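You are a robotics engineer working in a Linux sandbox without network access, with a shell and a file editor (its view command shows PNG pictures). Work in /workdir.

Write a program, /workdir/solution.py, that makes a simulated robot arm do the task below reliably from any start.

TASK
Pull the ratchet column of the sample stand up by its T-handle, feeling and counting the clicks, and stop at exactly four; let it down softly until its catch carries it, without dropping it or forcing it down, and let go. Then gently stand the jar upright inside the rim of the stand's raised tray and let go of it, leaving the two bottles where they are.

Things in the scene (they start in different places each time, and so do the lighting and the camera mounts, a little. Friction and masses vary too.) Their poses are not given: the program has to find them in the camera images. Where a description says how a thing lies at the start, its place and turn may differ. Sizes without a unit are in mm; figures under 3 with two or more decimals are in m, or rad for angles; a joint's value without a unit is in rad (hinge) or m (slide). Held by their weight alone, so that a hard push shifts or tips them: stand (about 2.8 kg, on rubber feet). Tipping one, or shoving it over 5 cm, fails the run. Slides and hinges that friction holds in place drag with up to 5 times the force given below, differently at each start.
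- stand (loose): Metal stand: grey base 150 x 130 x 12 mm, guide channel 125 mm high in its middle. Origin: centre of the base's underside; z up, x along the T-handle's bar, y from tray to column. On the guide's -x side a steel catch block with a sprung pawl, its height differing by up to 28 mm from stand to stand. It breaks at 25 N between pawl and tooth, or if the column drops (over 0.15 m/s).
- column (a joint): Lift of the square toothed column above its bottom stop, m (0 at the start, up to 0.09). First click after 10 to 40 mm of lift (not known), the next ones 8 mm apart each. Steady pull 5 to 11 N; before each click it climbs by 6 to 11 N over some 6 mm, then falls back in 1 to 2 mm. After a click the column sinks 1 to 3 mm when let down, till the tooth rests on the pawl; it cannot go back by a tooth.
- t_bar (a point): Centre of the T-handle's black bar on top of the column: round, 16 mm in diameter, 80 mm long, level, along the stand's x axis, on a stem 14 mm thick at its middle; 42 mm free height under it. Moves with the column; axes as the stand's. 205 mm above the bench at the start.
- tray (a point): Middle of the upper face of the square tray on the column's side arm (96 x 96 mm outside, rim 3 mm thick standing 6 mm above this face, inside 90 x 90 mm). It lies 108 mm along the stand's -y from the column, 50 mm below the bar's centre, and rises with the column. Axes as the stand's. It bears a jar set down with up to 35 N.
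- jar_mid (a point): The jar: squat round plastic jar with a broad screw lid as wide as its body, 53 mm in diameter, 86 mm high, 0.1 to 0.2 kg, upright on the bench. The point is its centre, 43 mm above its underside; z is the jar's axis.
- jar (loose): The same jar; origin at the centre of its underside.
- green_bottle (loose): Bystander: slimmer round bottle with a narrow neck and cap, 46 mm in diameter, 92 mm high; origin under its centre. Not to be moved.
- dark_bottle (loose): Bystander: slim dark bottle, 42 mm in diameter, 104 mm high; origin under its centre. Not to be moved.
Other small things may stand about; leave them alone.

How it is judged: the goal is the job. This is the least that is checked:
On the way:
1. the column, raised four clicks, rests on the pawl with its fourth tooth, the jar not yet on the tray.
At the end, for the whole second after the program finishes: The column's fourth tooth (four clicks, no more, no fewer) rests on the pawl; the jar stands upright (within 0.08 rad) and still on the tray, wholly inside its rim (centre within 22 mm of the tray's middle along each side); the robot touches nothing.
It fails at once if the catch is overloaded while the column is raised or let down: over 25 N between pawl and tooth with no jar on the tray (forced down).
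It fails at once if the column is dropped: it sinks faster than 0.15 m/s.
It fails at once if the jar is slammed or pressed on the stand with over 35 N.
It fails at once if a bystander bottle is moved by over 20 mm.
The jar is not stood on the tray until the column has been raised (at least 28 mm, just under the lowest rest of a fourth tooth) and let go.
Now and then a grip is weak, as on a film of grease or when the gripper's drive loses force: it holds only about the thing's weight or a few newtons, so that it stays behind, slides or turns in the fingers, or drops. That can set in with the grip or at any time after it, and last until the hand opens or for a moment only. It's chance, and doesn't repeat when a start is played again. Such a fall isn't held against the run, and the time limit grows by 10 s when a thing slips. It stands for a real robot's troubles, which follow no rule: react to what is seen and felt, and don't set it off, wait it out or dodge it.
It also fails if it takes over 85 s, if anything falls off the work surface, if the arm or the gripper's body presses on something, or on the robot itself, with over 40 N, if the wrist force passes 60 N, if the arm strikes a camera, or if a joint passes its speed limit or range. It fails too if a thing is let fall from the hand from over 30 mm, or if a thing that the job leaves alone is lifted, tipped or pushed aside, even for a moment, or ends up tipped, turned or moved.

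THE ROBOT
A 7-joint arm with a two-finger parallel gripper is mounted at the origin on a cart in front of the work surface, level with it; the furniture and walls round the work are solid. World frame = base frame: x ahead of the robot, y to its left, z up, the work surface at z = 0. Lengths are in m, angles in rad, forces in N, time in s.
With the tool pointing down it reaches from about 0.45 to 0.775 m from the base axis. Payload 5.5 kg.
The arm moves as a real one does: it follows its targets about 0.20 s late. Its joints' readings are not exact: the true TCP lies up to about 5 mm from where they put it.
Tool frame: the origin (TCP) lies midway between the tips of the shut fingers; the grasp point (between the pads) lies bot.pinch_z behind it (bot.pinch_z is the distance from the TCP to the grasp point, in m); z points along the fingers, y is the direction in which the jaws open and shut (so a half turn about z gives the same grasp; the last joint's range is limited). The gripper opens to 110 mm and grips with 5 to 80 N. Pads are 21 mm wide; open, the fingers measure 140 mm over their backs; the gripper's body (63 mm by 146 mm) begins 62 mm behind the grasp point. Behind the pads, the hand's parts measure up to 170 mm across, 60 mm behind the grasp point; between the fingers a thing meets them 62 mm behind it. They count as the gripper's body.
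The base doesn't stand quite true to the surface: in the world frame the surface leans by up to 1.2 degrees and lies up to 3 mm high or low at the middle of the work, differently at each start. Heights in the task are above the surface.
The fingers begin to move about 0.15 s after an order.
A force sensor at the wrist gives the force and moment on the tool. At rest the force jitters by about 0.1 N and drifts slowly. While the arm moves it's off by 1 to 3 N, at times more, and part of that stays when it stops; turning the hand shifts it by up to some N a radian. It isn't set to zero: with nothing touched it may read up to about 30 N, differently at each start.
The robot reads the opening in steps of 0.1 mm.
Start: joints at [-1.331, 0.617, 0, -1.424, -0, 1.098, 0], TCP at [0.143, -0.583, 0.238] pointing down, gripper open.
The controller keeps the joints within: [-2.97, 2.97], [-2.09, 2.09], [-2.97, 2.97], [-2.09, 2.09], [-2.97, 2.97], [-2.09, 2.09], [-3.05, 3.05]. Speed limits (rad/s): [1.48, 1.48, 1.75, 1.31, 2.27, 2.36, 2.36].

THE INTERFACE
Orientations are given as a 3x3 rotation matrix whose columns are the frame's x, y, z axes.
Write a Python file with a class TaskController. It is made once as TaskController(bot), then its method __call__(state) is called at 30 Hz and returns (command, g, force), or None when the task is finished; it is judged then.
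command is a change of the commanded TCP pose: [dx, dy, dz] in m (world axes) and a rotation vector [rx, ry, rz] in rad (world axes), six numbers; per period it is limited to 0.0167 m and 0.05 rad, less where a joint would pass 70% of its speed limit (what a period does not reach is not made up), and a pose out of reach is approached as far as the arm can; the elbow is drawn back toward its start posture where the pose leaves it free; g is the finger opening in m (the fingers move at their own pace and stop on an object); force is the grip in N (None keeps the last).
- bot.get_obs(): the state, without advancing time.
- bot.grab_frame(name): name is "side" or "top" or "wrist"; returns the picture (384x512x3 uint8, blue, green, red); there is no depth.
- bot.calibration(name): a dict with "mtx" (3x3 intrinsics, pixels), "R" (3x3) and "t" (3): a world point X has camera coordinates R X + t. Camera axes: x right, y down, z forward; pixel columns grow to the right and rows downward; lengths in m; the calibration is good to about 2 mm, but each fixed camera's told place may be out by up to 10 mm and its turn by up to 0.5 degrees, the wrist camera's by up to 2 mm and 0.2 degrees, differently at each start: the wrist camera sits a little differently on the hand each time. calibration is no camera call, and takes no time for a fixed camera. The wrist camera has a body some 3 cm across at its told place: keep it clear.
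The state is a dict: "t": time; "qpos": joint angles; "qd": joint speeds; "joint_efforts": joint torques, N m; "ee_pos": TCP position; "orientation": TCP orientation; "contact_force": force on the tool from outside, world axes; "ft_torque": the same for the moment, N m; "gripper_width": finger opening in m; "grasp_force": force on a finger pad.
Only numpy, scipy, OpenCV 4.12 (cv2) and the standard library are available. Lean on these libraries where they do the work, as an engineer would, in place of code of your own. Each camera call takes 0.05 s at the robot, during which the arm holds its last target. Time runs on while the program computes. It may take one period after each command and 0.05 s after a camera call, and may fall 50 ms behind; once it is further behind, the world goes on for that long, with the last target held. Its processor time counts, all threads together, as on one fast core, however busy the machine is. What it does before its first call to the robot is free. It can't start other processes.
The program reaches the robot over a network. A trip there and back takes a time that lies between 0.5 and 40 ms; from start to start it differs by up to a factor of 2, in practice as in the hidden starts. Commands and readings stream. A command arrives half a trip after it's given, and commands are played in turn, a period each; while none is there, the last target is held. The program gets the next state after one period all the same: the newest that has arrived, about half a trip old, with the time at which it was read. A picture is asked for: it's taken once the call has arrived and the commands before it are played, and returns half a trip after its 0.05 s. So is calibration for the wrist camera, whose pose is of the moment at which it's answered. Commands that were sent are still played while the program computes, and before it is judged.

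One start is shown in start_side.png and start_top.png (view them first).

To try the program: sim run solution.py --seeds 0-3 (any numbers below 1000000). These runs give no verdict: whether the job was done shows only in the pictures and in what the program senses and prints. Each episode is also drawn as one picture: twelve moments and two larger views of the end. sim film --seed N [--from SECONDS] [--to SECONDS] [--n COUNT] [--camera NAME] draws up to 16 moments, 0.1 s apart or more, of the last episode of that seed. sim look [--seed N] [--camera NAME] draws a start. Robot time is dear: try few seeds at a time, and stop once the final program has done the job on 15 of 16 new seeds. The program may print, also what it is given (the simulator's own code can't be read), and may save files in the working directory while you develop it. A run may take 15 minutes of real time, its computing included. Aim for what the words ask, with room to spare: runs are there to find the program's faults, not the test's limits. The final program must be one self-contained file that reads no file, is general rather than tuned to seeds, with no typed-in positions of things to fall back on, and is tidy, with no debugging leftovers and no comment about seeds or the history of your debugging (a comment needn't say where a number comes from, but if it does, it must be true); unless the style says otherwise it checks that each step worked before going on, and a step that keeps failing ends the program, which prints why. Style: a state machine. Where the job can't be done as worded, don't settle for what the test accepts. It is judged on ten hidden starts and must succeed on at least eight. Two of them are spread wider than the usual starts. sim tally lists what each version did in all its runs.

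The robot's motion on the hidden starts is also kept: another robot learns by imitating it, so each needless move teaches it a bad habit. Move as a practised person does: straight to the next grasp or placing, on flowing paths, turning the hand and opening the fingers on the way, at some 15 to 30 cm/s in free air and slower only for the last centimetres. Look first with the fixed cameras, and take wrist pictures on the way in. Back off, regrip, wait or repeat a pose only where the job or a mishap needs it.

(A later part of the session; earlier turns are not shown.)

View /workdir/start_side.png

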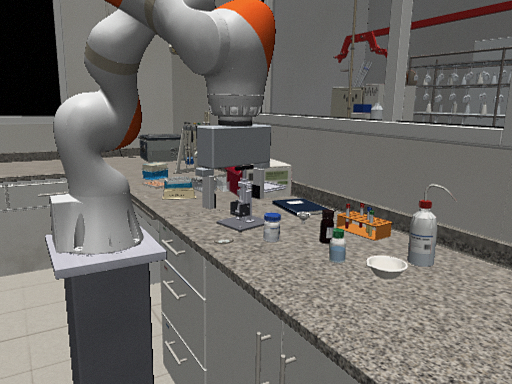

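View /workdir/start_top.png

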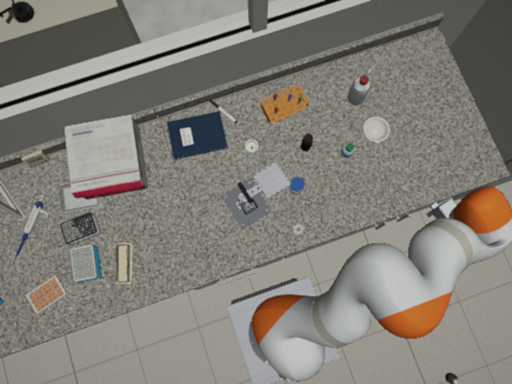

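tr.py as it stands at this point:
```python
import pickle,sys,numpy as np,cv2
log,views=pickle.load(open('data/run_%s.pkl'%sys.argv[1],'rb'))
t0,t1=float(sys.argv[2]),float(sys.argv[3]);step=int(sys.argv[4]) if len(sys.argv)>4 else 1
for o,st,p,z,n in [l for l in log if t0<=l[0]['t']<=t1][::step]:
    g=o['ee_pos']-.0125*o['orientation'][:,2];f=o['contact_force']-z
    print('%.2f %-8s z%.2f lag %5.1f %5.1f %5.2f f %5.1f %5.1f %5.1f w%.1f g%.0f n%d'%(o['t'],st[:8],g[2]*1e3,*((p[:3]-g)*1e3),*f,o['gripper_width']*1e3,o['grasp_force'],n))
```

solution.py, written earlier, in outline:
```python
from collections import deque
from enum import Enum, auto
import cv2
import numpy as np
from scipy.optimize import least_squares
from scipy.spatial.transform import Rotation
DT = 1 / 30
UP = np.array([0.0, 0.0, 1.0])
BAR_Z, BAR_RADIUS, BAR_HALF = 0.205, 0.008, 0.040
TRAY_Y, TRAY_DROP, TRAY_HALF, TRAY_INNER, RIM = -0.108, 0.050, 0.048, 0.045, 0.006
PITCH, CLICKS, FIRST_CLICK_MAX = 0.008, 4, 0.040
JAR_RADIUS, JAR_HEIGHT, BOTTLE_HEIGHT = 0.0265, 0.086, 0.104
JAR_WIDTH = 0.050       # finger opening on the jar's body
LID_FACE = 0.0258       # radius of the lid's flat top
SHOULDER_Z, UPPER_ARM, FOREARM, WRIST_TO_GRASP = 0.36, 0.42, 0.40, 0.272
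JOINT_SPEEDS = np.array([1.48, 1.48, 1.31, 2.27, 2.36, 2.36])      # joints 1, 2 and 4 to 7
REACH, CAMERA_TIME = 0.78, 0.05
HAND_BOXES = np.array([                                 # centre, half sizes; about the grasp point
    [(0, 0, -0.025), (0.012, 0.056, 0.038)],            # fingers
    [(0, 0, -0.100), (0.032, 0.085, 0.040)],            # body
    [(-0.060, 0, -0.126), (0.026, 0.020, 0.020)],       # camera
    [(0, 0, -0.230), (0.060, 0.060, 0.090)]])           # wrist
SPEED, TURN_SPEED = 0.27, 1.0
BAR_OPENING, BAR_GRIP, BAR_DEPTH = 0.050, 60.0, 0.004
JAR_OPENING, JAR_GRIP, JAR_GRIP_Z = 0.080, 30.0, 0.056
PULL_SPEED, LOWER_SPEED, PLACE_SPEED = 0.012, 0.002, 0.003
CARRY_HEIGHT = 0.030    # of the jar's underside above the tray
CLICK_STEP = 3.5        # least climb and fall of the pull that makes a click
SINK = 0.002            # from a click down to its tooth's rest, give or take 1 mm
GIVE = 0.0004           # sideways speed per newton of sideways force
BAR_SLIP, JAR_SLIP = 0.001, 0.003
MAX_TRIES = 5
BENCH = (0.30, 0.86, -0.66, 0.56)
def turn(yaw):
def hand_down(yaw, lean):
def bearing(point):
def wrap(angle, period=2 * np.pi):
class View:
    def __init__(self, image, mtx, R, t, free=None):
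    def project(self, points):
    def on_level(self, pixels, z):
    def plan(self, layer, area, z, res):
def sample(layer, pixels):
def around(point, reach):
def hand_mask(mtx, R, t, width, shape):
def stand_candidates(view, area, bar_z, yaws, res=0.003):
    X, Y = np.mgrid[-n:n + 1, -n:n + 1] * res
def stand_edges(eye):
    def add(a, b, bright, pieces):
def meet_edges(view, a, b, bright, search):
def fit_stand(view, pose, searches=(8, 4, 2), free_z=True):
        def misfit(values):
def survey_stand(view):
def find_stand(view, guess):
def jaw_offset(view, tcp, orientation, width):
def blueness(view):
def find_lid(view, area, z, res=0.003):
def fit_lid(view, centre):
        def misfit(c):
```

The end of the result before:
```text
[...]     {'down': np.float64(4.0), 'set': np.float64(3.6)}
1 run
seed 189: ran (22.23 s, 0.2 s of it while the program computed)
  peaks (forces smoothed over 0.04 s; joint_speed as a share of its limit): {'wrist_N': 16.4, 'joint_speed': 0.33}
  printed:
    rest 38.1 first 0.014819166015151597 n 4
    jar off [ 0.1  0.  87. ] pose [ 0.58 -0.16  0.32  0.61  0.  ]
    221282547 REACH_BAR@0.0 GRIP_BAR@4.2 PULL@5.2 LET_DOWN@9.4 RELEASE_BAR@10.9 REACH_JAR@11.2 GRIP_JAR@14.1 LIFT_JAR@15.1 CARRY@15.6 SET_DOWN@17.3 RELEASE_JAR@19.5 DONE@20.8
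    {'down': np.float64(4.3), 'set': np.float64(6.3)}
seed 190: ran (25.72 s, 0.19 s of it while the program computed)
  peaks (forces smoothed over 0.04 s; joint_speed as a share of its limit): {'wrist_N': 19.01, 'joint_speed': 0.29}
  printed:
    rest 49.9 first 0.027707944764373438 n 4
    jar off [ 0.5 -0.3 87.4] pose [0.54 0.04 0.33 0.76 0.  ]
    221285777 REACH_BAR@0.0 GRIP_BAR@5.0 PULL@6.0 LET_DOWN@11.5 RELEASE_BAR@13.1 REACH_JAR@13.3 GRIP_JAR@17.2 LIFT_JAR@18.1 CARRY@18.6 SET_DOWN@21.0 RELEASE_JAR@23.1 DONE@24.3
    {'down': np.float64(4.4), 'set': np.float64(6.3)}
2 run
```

```bash
cd /workdir; cat > t8.py <<'E'
from solution import *
import pickle,sys
np.set_printoptions(suppress=True,precision=1,linewidth=160)
I=[]
for f in sys.argv[1:]:
  log,views=pickle.load(open('data/run_%s.pkl'%f,'rb'))
  for t,st,im,mtx,R,tt,free,p in views:
    v=View(im,mtx,R,tt,np.float32(free))
    if 'JAR' in st or st in('SET_DOWN','CARRY'):
        h=st in('GRIP_JAR','LIFT_JAR','SET_DOWN','CARRY')
        l=fit_lid(v,p+.03*UP) if h else fit_lid(v,find_lid(v,around(p,.1),.086 if st=='REACH_JAR' else p[2]-.04))
        o=min(log,key=lambda l:abs(l[0]['t']-t))[0]
        print(t,st,p*1e3,None if l is None else (l-p*h)*1e3,round(o['gripper_width']*1e3,1))
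        if h:I.append(cv2.resize(im[160:320,170:350],None,fx=2.5,fy=2.5))
while len(I)%3:I.append(I[0]*0)
cv2.imwrite('t.png',np.vstack([np.hstack(I[i:i+3]) for i in range(0,len(I),3)]))
E
python3 t8.py 221223374 221255391 221282547 221285777;  python3 tr.py 221255391 19 24.2 5
```

View /workdir/t.png

```text
15.1583 REACH_JAR [ 612.4 -242.9  211.2] [ 601.5 -252.8   90.5] 80.0
15.8583 REACH_JAR [ 602.8 -253.1  117.9] [ 601.1 -252.8   88.7] 80.0
16.825 GRIP_JAR [ 601.  -252.8   58.7] [ 0.9  0.6 29.8] 48.4
17.35 LIFT_JAR [ 601.  -252.7   75. ] [ 1.   0.1 30.1] 48.5
19.0167 SET_DOWN [461.3 -85.5 299.3] [ 0.9  0.3 30.1] 48.5
23.05 RELEASE_JAR [436.  -65.6 333.6] [434.7 -62.5 296.8] 80.0
15.1833 REACH_JAR [ 519.4 -186.1  226.1] [ 521.5 -187.5   87.5] 80.0
15.8167 REACH_JAR [ 521.4 -187.5  119.2] [ 521.5 -187.4   86.4] 80.0
16.7917 GRIP_JAR [ 521.5 -187.4   56.7] [ 0.4 -2.5 19.2] 49.7
17.2917 LIFT_JAR [ 521.4 -187.3   68.9] [ 0.4 -2.5 19. ] 49.7
19.0917 SET_DOWN [ 533.9 -110.8  303.5] [ 0.8 -2.3 18.9] 49.7
24.9 RELEASE_JAR [536.  -79.8 328. ] [542.3 -76.5 294.8] 80.0
13.3667 REACH_JAR [ 581.2 -373.9  213. ] [ 569.  -390.5   84.2] 80.0
14.1083 REACH_JAR [ 569.7 -390.2  111.9] [ 568.4 -389.8   82.9] 80.0
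15.0917 GRIP_JAR [ 568.5 -390.    53.2] [-0.2  0.5 30.5] 48.0
15.6 LIFT_JAR [ 568.2 -389.8   66.3] [-0.2  0.5 30.5] 47.9
17.2833 SET_DOWN [ 582.  -187.9  279.5] [-0.3  0.4 30.5] 47.9
20.7917 RELEASE_JAR [ 578.1 -157.6  315.6] [ 577.8 -157.1  281. ] 80.0
16.375 REACH_JAR [ 533.4 -400.7  209.9] [ 513.3 -421.3   80.8] 80.0
17.175 REACH_JAR [ 514.  -421.1  109.3] [ 513.1 -420.7   80.5] 80.0
18.15 GRIP_JAR [ 513.1 -420.7   50.7] [-0.2 -0.5 29.5] 48.6
18.65 LIFT_JAR [ 513.  -420.6   63.9] [-0.2 -0.5 29.5] 48.6
20.9583 SET_DOWN [550.8   7.3 290.1] [ 0.1 -0.5 29.5] 48.6
24.2917 RELEASE_JAR [541.1  36.6 324.1] [541.6  35.8 291. ] 80.0
19.02 CARRY    z303.41 lag   3.6  43.0  0.16 f   0.7   1.2   0.0 w49.7 g30 n4
19.27 SET_DOWN z303.54 lag   0.5  11.0 -0.57 f  -0.4   0.8  -1.2 w49.7 g30 n4
19.43 SET_DOWN z303.14 lag   0.1   2.7 -5.21 f  -0.7  -0.4  -0.2 w49.7 g30 n4
19.60 SET_DOWN z299.90 lag  -0.0   0.5 -11.51 f  -0.4  -0.6  -0.0 w49.7 g30 n4
19.77 SET_DOWN z292.38 lag  -0.0   0.1 -12.37 f  -0.0   0.1  -0.7 w49.7 g30 n4
19.93 SET_DOWN z283.85 lag   0.0   0.0 -6.88 f  -0.1   0.4  -0.3 w49.7 g30 n4
20.10 SET_DOWN z278.72 lag   0.0  -0.0 -2.35 f   0.3   0.0  -0.3 w49.7 g30 n4
20.27 SET_DOWN z276.91 lag   0.0   0.0 -1.04 f  -0.4  -0.0   0.6 w49.7 g30 n4
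20.43 SET_DOWN z276.12 lag   0.0   0.0 -0.75 f   0.1  -0.3   0.6 w49.7 g30 n4
20.60 SET_DOWN z275.58 lag   0.0   0.0 -0.71 f  -0.3  -0.2   0.7 w49.7 g30 n4
20.77 SET_DOWN z275.06 lag   0.0  -0.0 -0.69 f  -0.1  -0.4   0.3 w49.7 g30 n4
20.93 SET_DOWN z274.57 lag   0.0  -0.0 -0.70 f  -0.0   0.1   0.6 w49.7 g30 n4
21.10 SET_DOWN z274.06 lag   0.0   0.0 -0.69 f  -0.2  -0.3   0.8 w49.7 g30 n4
21.27 SET_DOWN z273.55 lag   0.0  -0.0 -0.68 f   0.0  -0.5   0.7 w49.7 g30 n4
21.43 SET_DOWN z273.07 lag   0.0   0.0 -0.70 f  -0.3  -0.7   0.1 w49.7 g30 n4
21.60 SET_DOWN z272.57 lag   0.0  -0.0 -0.70 f  -0.5  -0.6   0.5 w49.7 g30 n4
21.77 SET_DOWN z272.07 lag   0.0  -0.0 -0.70 f  -0.1  -0.3   0.5 w49.7 g30 n4
21.93 SET_DOWN z271.56 lag   0.0  -0.0 -0.69 f   0.1  -0.4   0.4 w49.7 g30 n4
22.10 SET_DOWN z271.06 lag   0.0   0.0 -0.69 f   0.3  -0.3   0.3 w49.7 g30 n4
22.27 SET_DOWN z270.57 lag   0.0  -0.0 -0.70 f  -0.0  -0.4   0.2 w49.7 g30 n4
22.43 SET_DOWN z270.07 lag   0.0   0.0 -0.70 f   0.3  -0.1   0.5 w49.7 g30 n4
22.60 SET_DOWN z269.57 lag   0.0  -0.0 -0.70 f  -0.1  -0.5   0.3 w49.7 g30 n4
22.77 SET_DOWN z269.06 lag   0.0   0.0 -0.69 f   0.1  -0.6   0.4 w49.7 g30 n4
22.93 SET_DOWN z268.57 lag   0.0   0.0 -0.70 f   0.2  -0.4   0.3 w49.7 g30 n4
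23.10 SET_DOWN z268.08 lag   0.0  -0.0 -0.71 f  -0.0  -0.5   0.5 w49.7 g30 n4
23.27 SET_DOWN z267.56 lag   0.0   0.0 -0.69 f  -0.3  -0.3   0.6 w49.7 g30 n4
23.43 SET_DOWN z267.08 lag   0.0   0.0 -0.71 f  -0.1  -0.3   0.9 w49.7 g30 n4
23.60 SET_DOWN z266.56 lag   0.0   0.0 -0.69 f  -0.0  -0.3   0.9 w49.7 g30 n4
23.77 RELEASE_ z266.10 lag   0.0  -0.0  0.26 f   0.1  -0.3   0.4 w49.7 g30 n4
23.93 RELEASE_ z266.26 lag  -0.0   0.0  0.11 f  -0.1  -0.4   2.2 w63.8 g0 n4
24.10 RELEASE_ z266.40 lag   0.0  -0.0  3.79 f  -0.1  -0.6   2.1 w79.5 g0 n4
```

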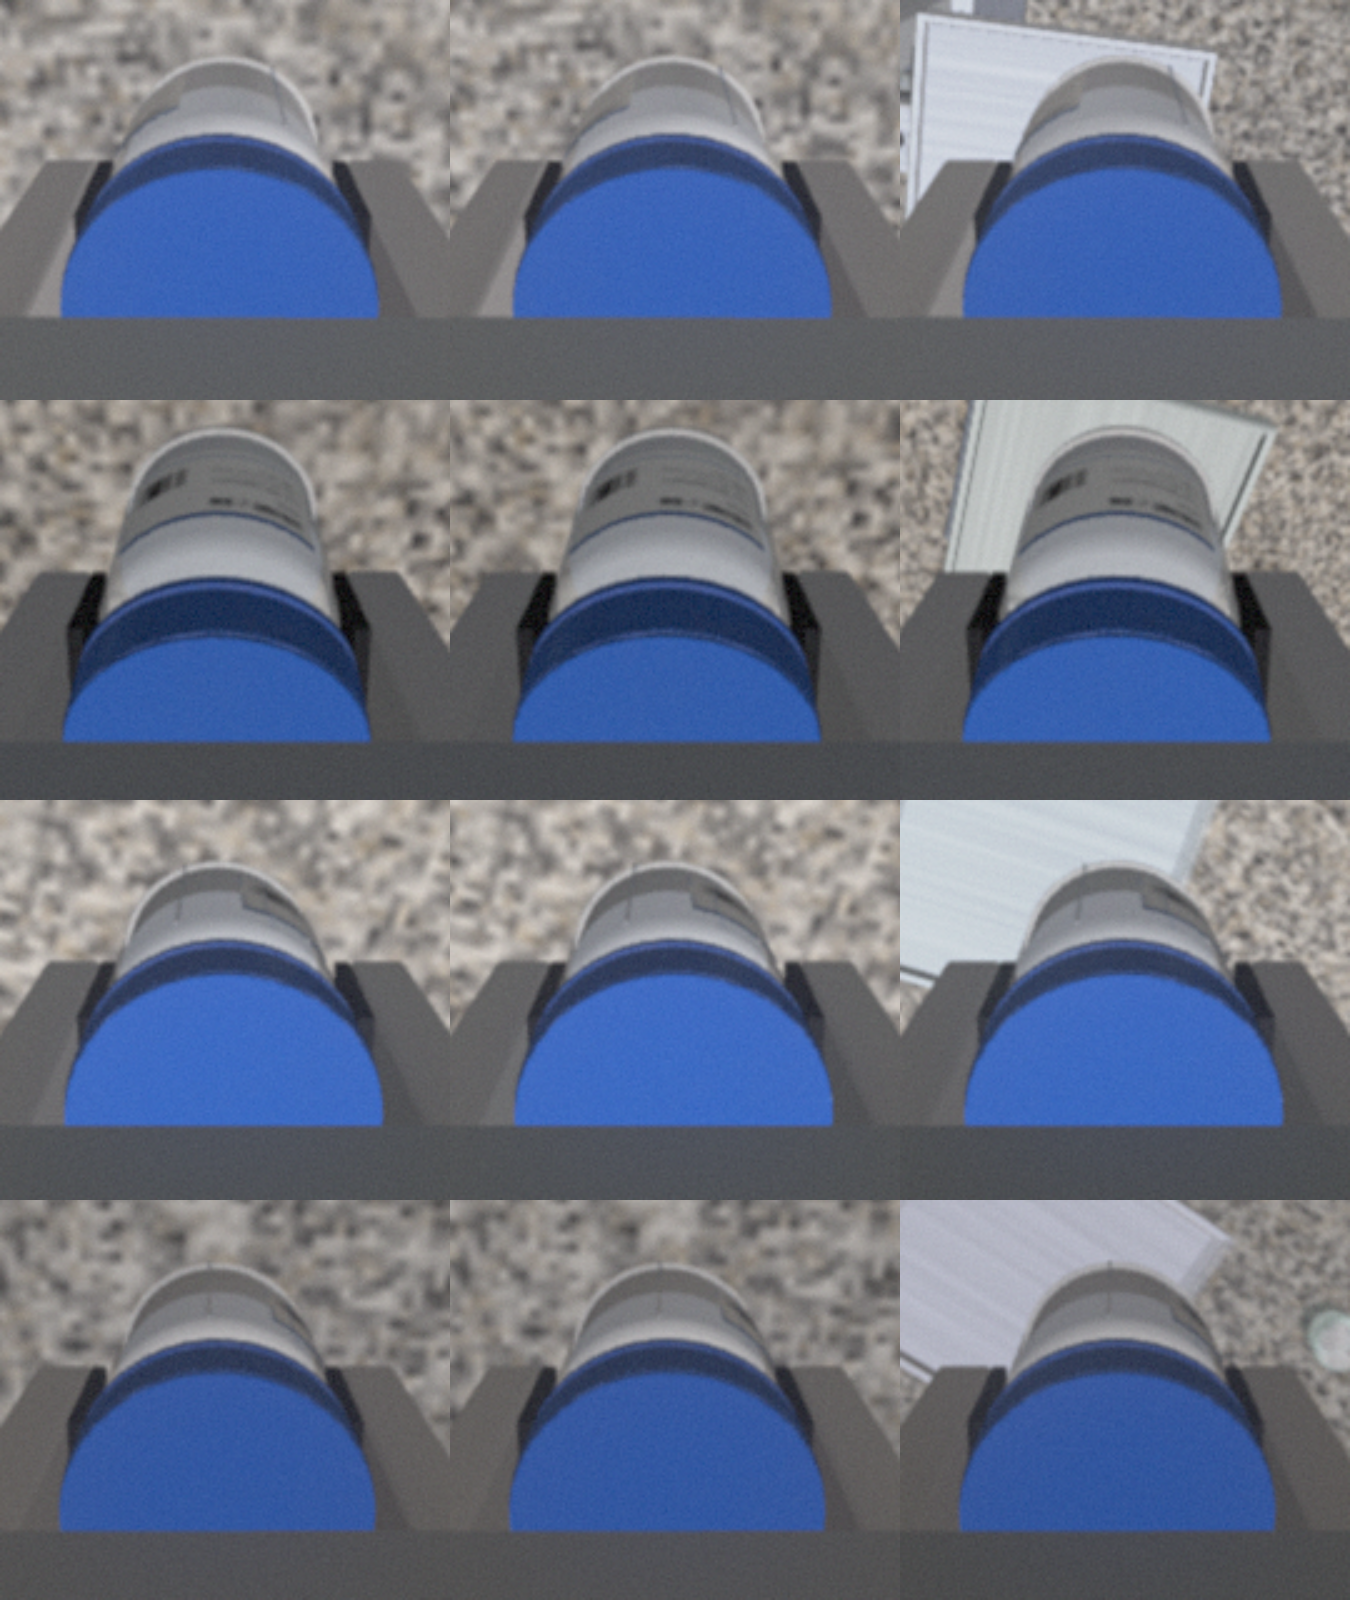

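```bash
cd /workdir; cat > t9.py <<'E'
from solution import *
import pickle,sys
I=[]
for f in sys.argv[1:]:
  log,views=pickle.load(open('data/run_%s.pkl'%f,'rb'))
  for t,st,im,mtx,R,tt,free,p in views:
    v=View(im,mtx,R,tt,np.float32(free))
    if st=='GRIP_JAR':
        im=cv2.resize(im,None,fx=4,fy=4,interpolation=cv2.INTER_CUBIC);a=np.linspace(0,6.3,90);c=np.c_[np.cos(a),np.sin(a),0*a]
        for z,r,col in((.03,.0258,(0,0,255)),(-.055,.0245,(0,255,0))):
            cv2.polylines(im,[np.int32(v.project(p+z*UP+r*c)*4+1.5)],1,col)
        I.append(im[640:1280,680:1400])
cv2.imwrite('t.png',np.hstack(I))
E
python3 t9.py 221223374 221255391;python3 tr.py 221223374 20.2 22.3 3; python3 tr.py 221255391 16.3 17.3; python3 tr.py 221223374 16.5 17.2
```

View /workdir/t.png

```text
20.22 SET_DOWN z271.38 lag   0.0  -0.0 -0.97 f  -0.0   0.2   0.8 w48.5 g23 n4
20.32 SET_DOWN z270.88 lag   0.0   0.0 -0.77 f   0.1   0.4   0.8 w48.5 g23 n4
20.42 SET_DOWN z270.53 lag   0.0  -0.0 -0.72 f   0.0   0.8   0.5 w48.5 g23 n4
20.52 SET_DOWN z270.21 lag   0.0   0.0 -0.70 f  -0.2   0.4   0.7 w48.5 g23 n4
20.62 SET_DOWN z269.90 lag   0.0   0.0 -0.70 f  -0.0   0.5   0.4 w48.5 g23 n4
20.72 SET_DOWN z269.60 lag   0.0  -0.0 -0.69 f   0.1   0.4   0.4 w48.5 g23 n4
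20.82 SET_DOWN z269.30 lag   0.0  -0.0 -0.69 f   0.0   0.2   0.8 w48.5 g23 n4
20.92 SET_DOWN z268.99 lag   0.0  -0.0 -0.68 f   0.0   0.4   0.3 w48.5 g23 n4
21.02 SET_DOWN z268.69 lag   0.0  -0.0 -0.69 f  -0.4   0.5   0.2 w48.5 g23 n4
21.12 SET_DOWN z268.40 lag   0.0  -0.0 -0.69 f  -0.2   0.5   0.9 w48.5 g23 n4
21.22 SET_DOWN z268.10 lag   0.0  -0.0 -0.69 f   0.1   0.4   0.7 w48.5 g23 n4
21.32 SET_DOWN z267.79 lag   0.0  -0.0 -0.68 f  -0.2   0.6   0.4 w48.5 g23 n4
21.42 SET_DOWN z267.49 lag   0.0   0.0 -0.68 f  -0.1   0.4   0.4 w48.5 g23 n4
21.52 SET_DOWN z267.18 lag   0.1  -0.0 -0.67 f  -0.1   0.4   0.5 w48.5 g23 n4
21.62 SET_DOWN z266.89 lag   0.0  -0.0 -0.68 f   0.1   0.6   0.4 w48.5 g23 n4
21.72 SET_DOWN z266.59 lag   0.0   0.0 -0.68 f  -0.1   0.3   0.6 w48.5 g23 n4
21.82 RELEASE_ z266.35 lag  -0.0   0.0  0.06 f  -0.3   0.5   3.5 w48.5 g23 n4
21.92 RELEASE_ z266.18 lag  -0.0  -0.0  0.22 f   0.1  -0.1   2.2 w48.5 g23 n4
22.02 RELEASE_ z266.26 lag   0.0  -0.0  0.14 f   0.2  -0.1   2.0 w53.3 g0 n4
22.12 RELEASE_ z266.35 lag   0.0  -0.0  0.55 f   0.2   0.4   2.1 w75.8 g0 n4
22.22 RELEASE_ z266.43 lag   0.0  -0.0  3.68 f   0.1  -0.2   2.0 w79.5 g0 n4
16.32 GRIP_JAR z68.41 lag  -0.0   0.1 -11.92 f   0.1  -0.9   0.2 w80.0 g0 n4
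16.36 GRIP_JAR z65.95 lag  -0.0   0.0 -9.52 f   0.2  -0.8   0.1 w80.0 g0 n4
16.39 GRIP_JAR z63.80 lag   0.0   0.0 -7.38 f  -0.2  -0.3  -1.7 w80.0 g0 n4
16.43 GRIP_JAR z62.03 lag   0.0   0.0 -5.60 f  -0.3  -0.3  -1.1 w80.0 g0 n4
16.46 GRIP_JAR z60.62 lag   0.0   0.0 -4.19 f  -0.8  -0.6  -1.0 w80.0 g0 n4
16.49 GRIP_JAR z59.50 lag   0.1  -0.0 -3.07 f  -0.0  -0.3  -0.4 w80.0 g0 n4
16.52 GRIP_JAR z58.68 lag   0.1   0.0 -2.25 f  -0.1  -0.9  -0.7 w80.0 g0 n4
16.56 GRIP_JAR z58.06 lag   0.1  -0.0 -1.63 f  -0.2  -0.8  -0.3 w80.0 g0 n4
16.59 GRIP_JAR z57.62 lag   0.0   0.0 -1.19 f  -0.0  -0.9  -0.1 w80.0 g0 n4
16.62 GRIP_JAR z57.29 lag   0.0   0.0 -0.86 f   0.2  -0.5  -0.0 w75.2 g0 n4
16.66 GRIP_JAR z57.04 lag   0.0   0.0 -0.62 f   0.0  -0.3   0.3 w65.7 g0 n4
16.69 GRIP_JAR z56.87 lag   0.0  -0.0 -0.44 f  -0.0  -0.3   0.1 w54.0 g0 n4
16.73 GRIP_JAR z56.75 lag   0.0   0.0 -0.32 f  -0.6  -0.1   1.1 w49.7 g30 n4
16.76 GRIP_JAR z56.68 lag   0.0   0.0 -0.25 f   0.1  -0.0   3.5 w49.7 g30 n4
16.79 LIFT_JAR z56.66 lag  -0.0  -0.0 -0.21 f  -0.4   0.7   4.5 w49.7 g30 n4
16.89 LIFT_JAR z56.64 lag  -0.0  -0.0  0.00 f  -0.5   0.7   6.3 w49.7 g30 n4
16.93 LIFT_JAR z56.62 lag  -0.0  -0.0  0.52 f  -0.7   0.6   6.6 w49.7 g30 n4
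16.96 LIFT_JAR z56.62 lag  -0.1  -0.1  1.46 f  -1.0   0.6   6.7 w49.7 g30 n4
16.99 LIFT_JAR z56.64 lag  -0.1  -0.0  2.96 f  -0.7   0.7   6.1 w49.7 g30 n4
17.02 LIFT_JAR z56.67 lag  -0.1  -0.0  5.11 f  -0.4   0.5   4.0 w49.7 g30 n4
17.06 LIFT_JAR z56.75 lag  -0.0  -0.0  7.94 f  -0.1   0.0  -0.7 w49.7 g30 n4
17.09 LIFT_JAR z56.99 lag   0.0  -0.0 11.36 f   0.1  -0.1  -1.9 w49.7 g30 n4
17.12 LIFT_JAR z57.50 lag   0.1  -0.0 15.28 f  -0.2   0.1  -1.9 w49.7 g30 n4
17.16 LIFT_JAR z58.37 lag   0.1  -0.0 19.56 f   0.1   0.5  -2.2 w49.7 g30 n4
17.19 LIFT_JAR z59.67 lag   0.1  -0.1 24.08 f  -0.7  -0.1  -2.6 w49.7 g30 n4
17.23 LIFT_JAR z61.51 lag   0.1  -0.1 28.63 f   0.1  -0.7  -2.0 w49.7 g30 n4
17.26 LIFT_JAR z63.90 lag   0.1  -0.1 33.08 f  -0.2  -0.6  -2.4 w49.7 g30 n4
17.29 CARRY    z66.92 lag   0.1  -0.1 37.20 f   0.6   0.3  -2.7 w49.7 g30 n4
16.52 GRIP_JAR z61.81 lag   0.0  -0.0 -3.15 f  -0.4  -0.3  -0.3 w80.0 g0 n4
16.56 GRIP_JAR z60.95 lag   0.0  -0.0 -2.28 f  -0.7   0.1  -0.5 w80.0 g0 n4
16.59 GRIP_JAR z60.32 lag   0.0  -0.0 -1.66 f   0.0   0.0  -0.1 w80.0 g0 n4
16.62 GRIP_JAR z59.84 lag   0.0   0.0 -1.17 f  -0.1  -0.1   0.3 w80.0 g0 n4
16.66 GRIP_JAR z59.51 lag   0.0  -0.0 -0.85 f  -0.1  -0.2   0.1 w75.2 g0 n4
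16.69 GRIP_JAR z59.25 lag   0.0  -0.0 -0.59 f  -0.5   0.0   0.2 w65.7 g0 n4
16.73 GRIP_JAR z59.08 lag   0.0  -0.0 -0.42 f  -0.5   0.3  -0.0 w54.0 g0 n4
16.76 GRIP_JAR z58.95 lag   0.0   0.0 -0.28 f  -0.4  -0.3  -1.8 w48.4 g32 n4
16.79 GRIP_JAR z58.84 lag   0.0  -0.0 -0.18 f  -0.5   0.1  -1.9 w48.4 g32 n4
16.82 LIFT_JAR z58.76 lag   0.1  -0.0 -0.07 f  -0.3  -0.2  -1.8 w48.4 g32 n4
16.92 LIFT_JAR z58.67 lag   0.0  -0.0  0.21 f  -0.8   0.0  -0.7 w48.4 g32 n4
16.95 LIFT_JAR z58.67 lag   0.0   0.0  0.70 f  -0.4  -0.3  -1.1 w48.4 g26 n4
16.98 LIFT_JAR z58.67 lag   0.0  -0.0  1.65 f  -0.6  -0.3  -0.5 w48.5 g24 n4
17.02 LIFT_JAR z58.66 lag   0.0  -0.0  3.17 f  -0.4  -0.3  -0.8 w48.5 g23 n4
17.05 LIFT_JAR z58.72 lag   0.0   0.0  5.29 f  -0.3   0.0  -0.9 w48.5 g23 n4
17.08 LIFT_JAR z58.82 lag   0.1  -0.0  8.10 f  -0.3   0.1  -1.7 w48.5 g23 n4
17.12 LIFT_JAR z59.10 lag   0.1  -0.0 11.48 f  -0.2  -0.4  -2.1 w48.5 g23 n4
17.15 LIFT_JAR z59.63 lag   0.1  -0.1 15.38 f   0.1  -0.2  -2.4 w48.5 g23 n4
17.18 LIFT_JAR z60.52 lag   0.1  -0.1 19.65 f  -0.1  -0.5  -3.0 w48.5 g23 n4
```

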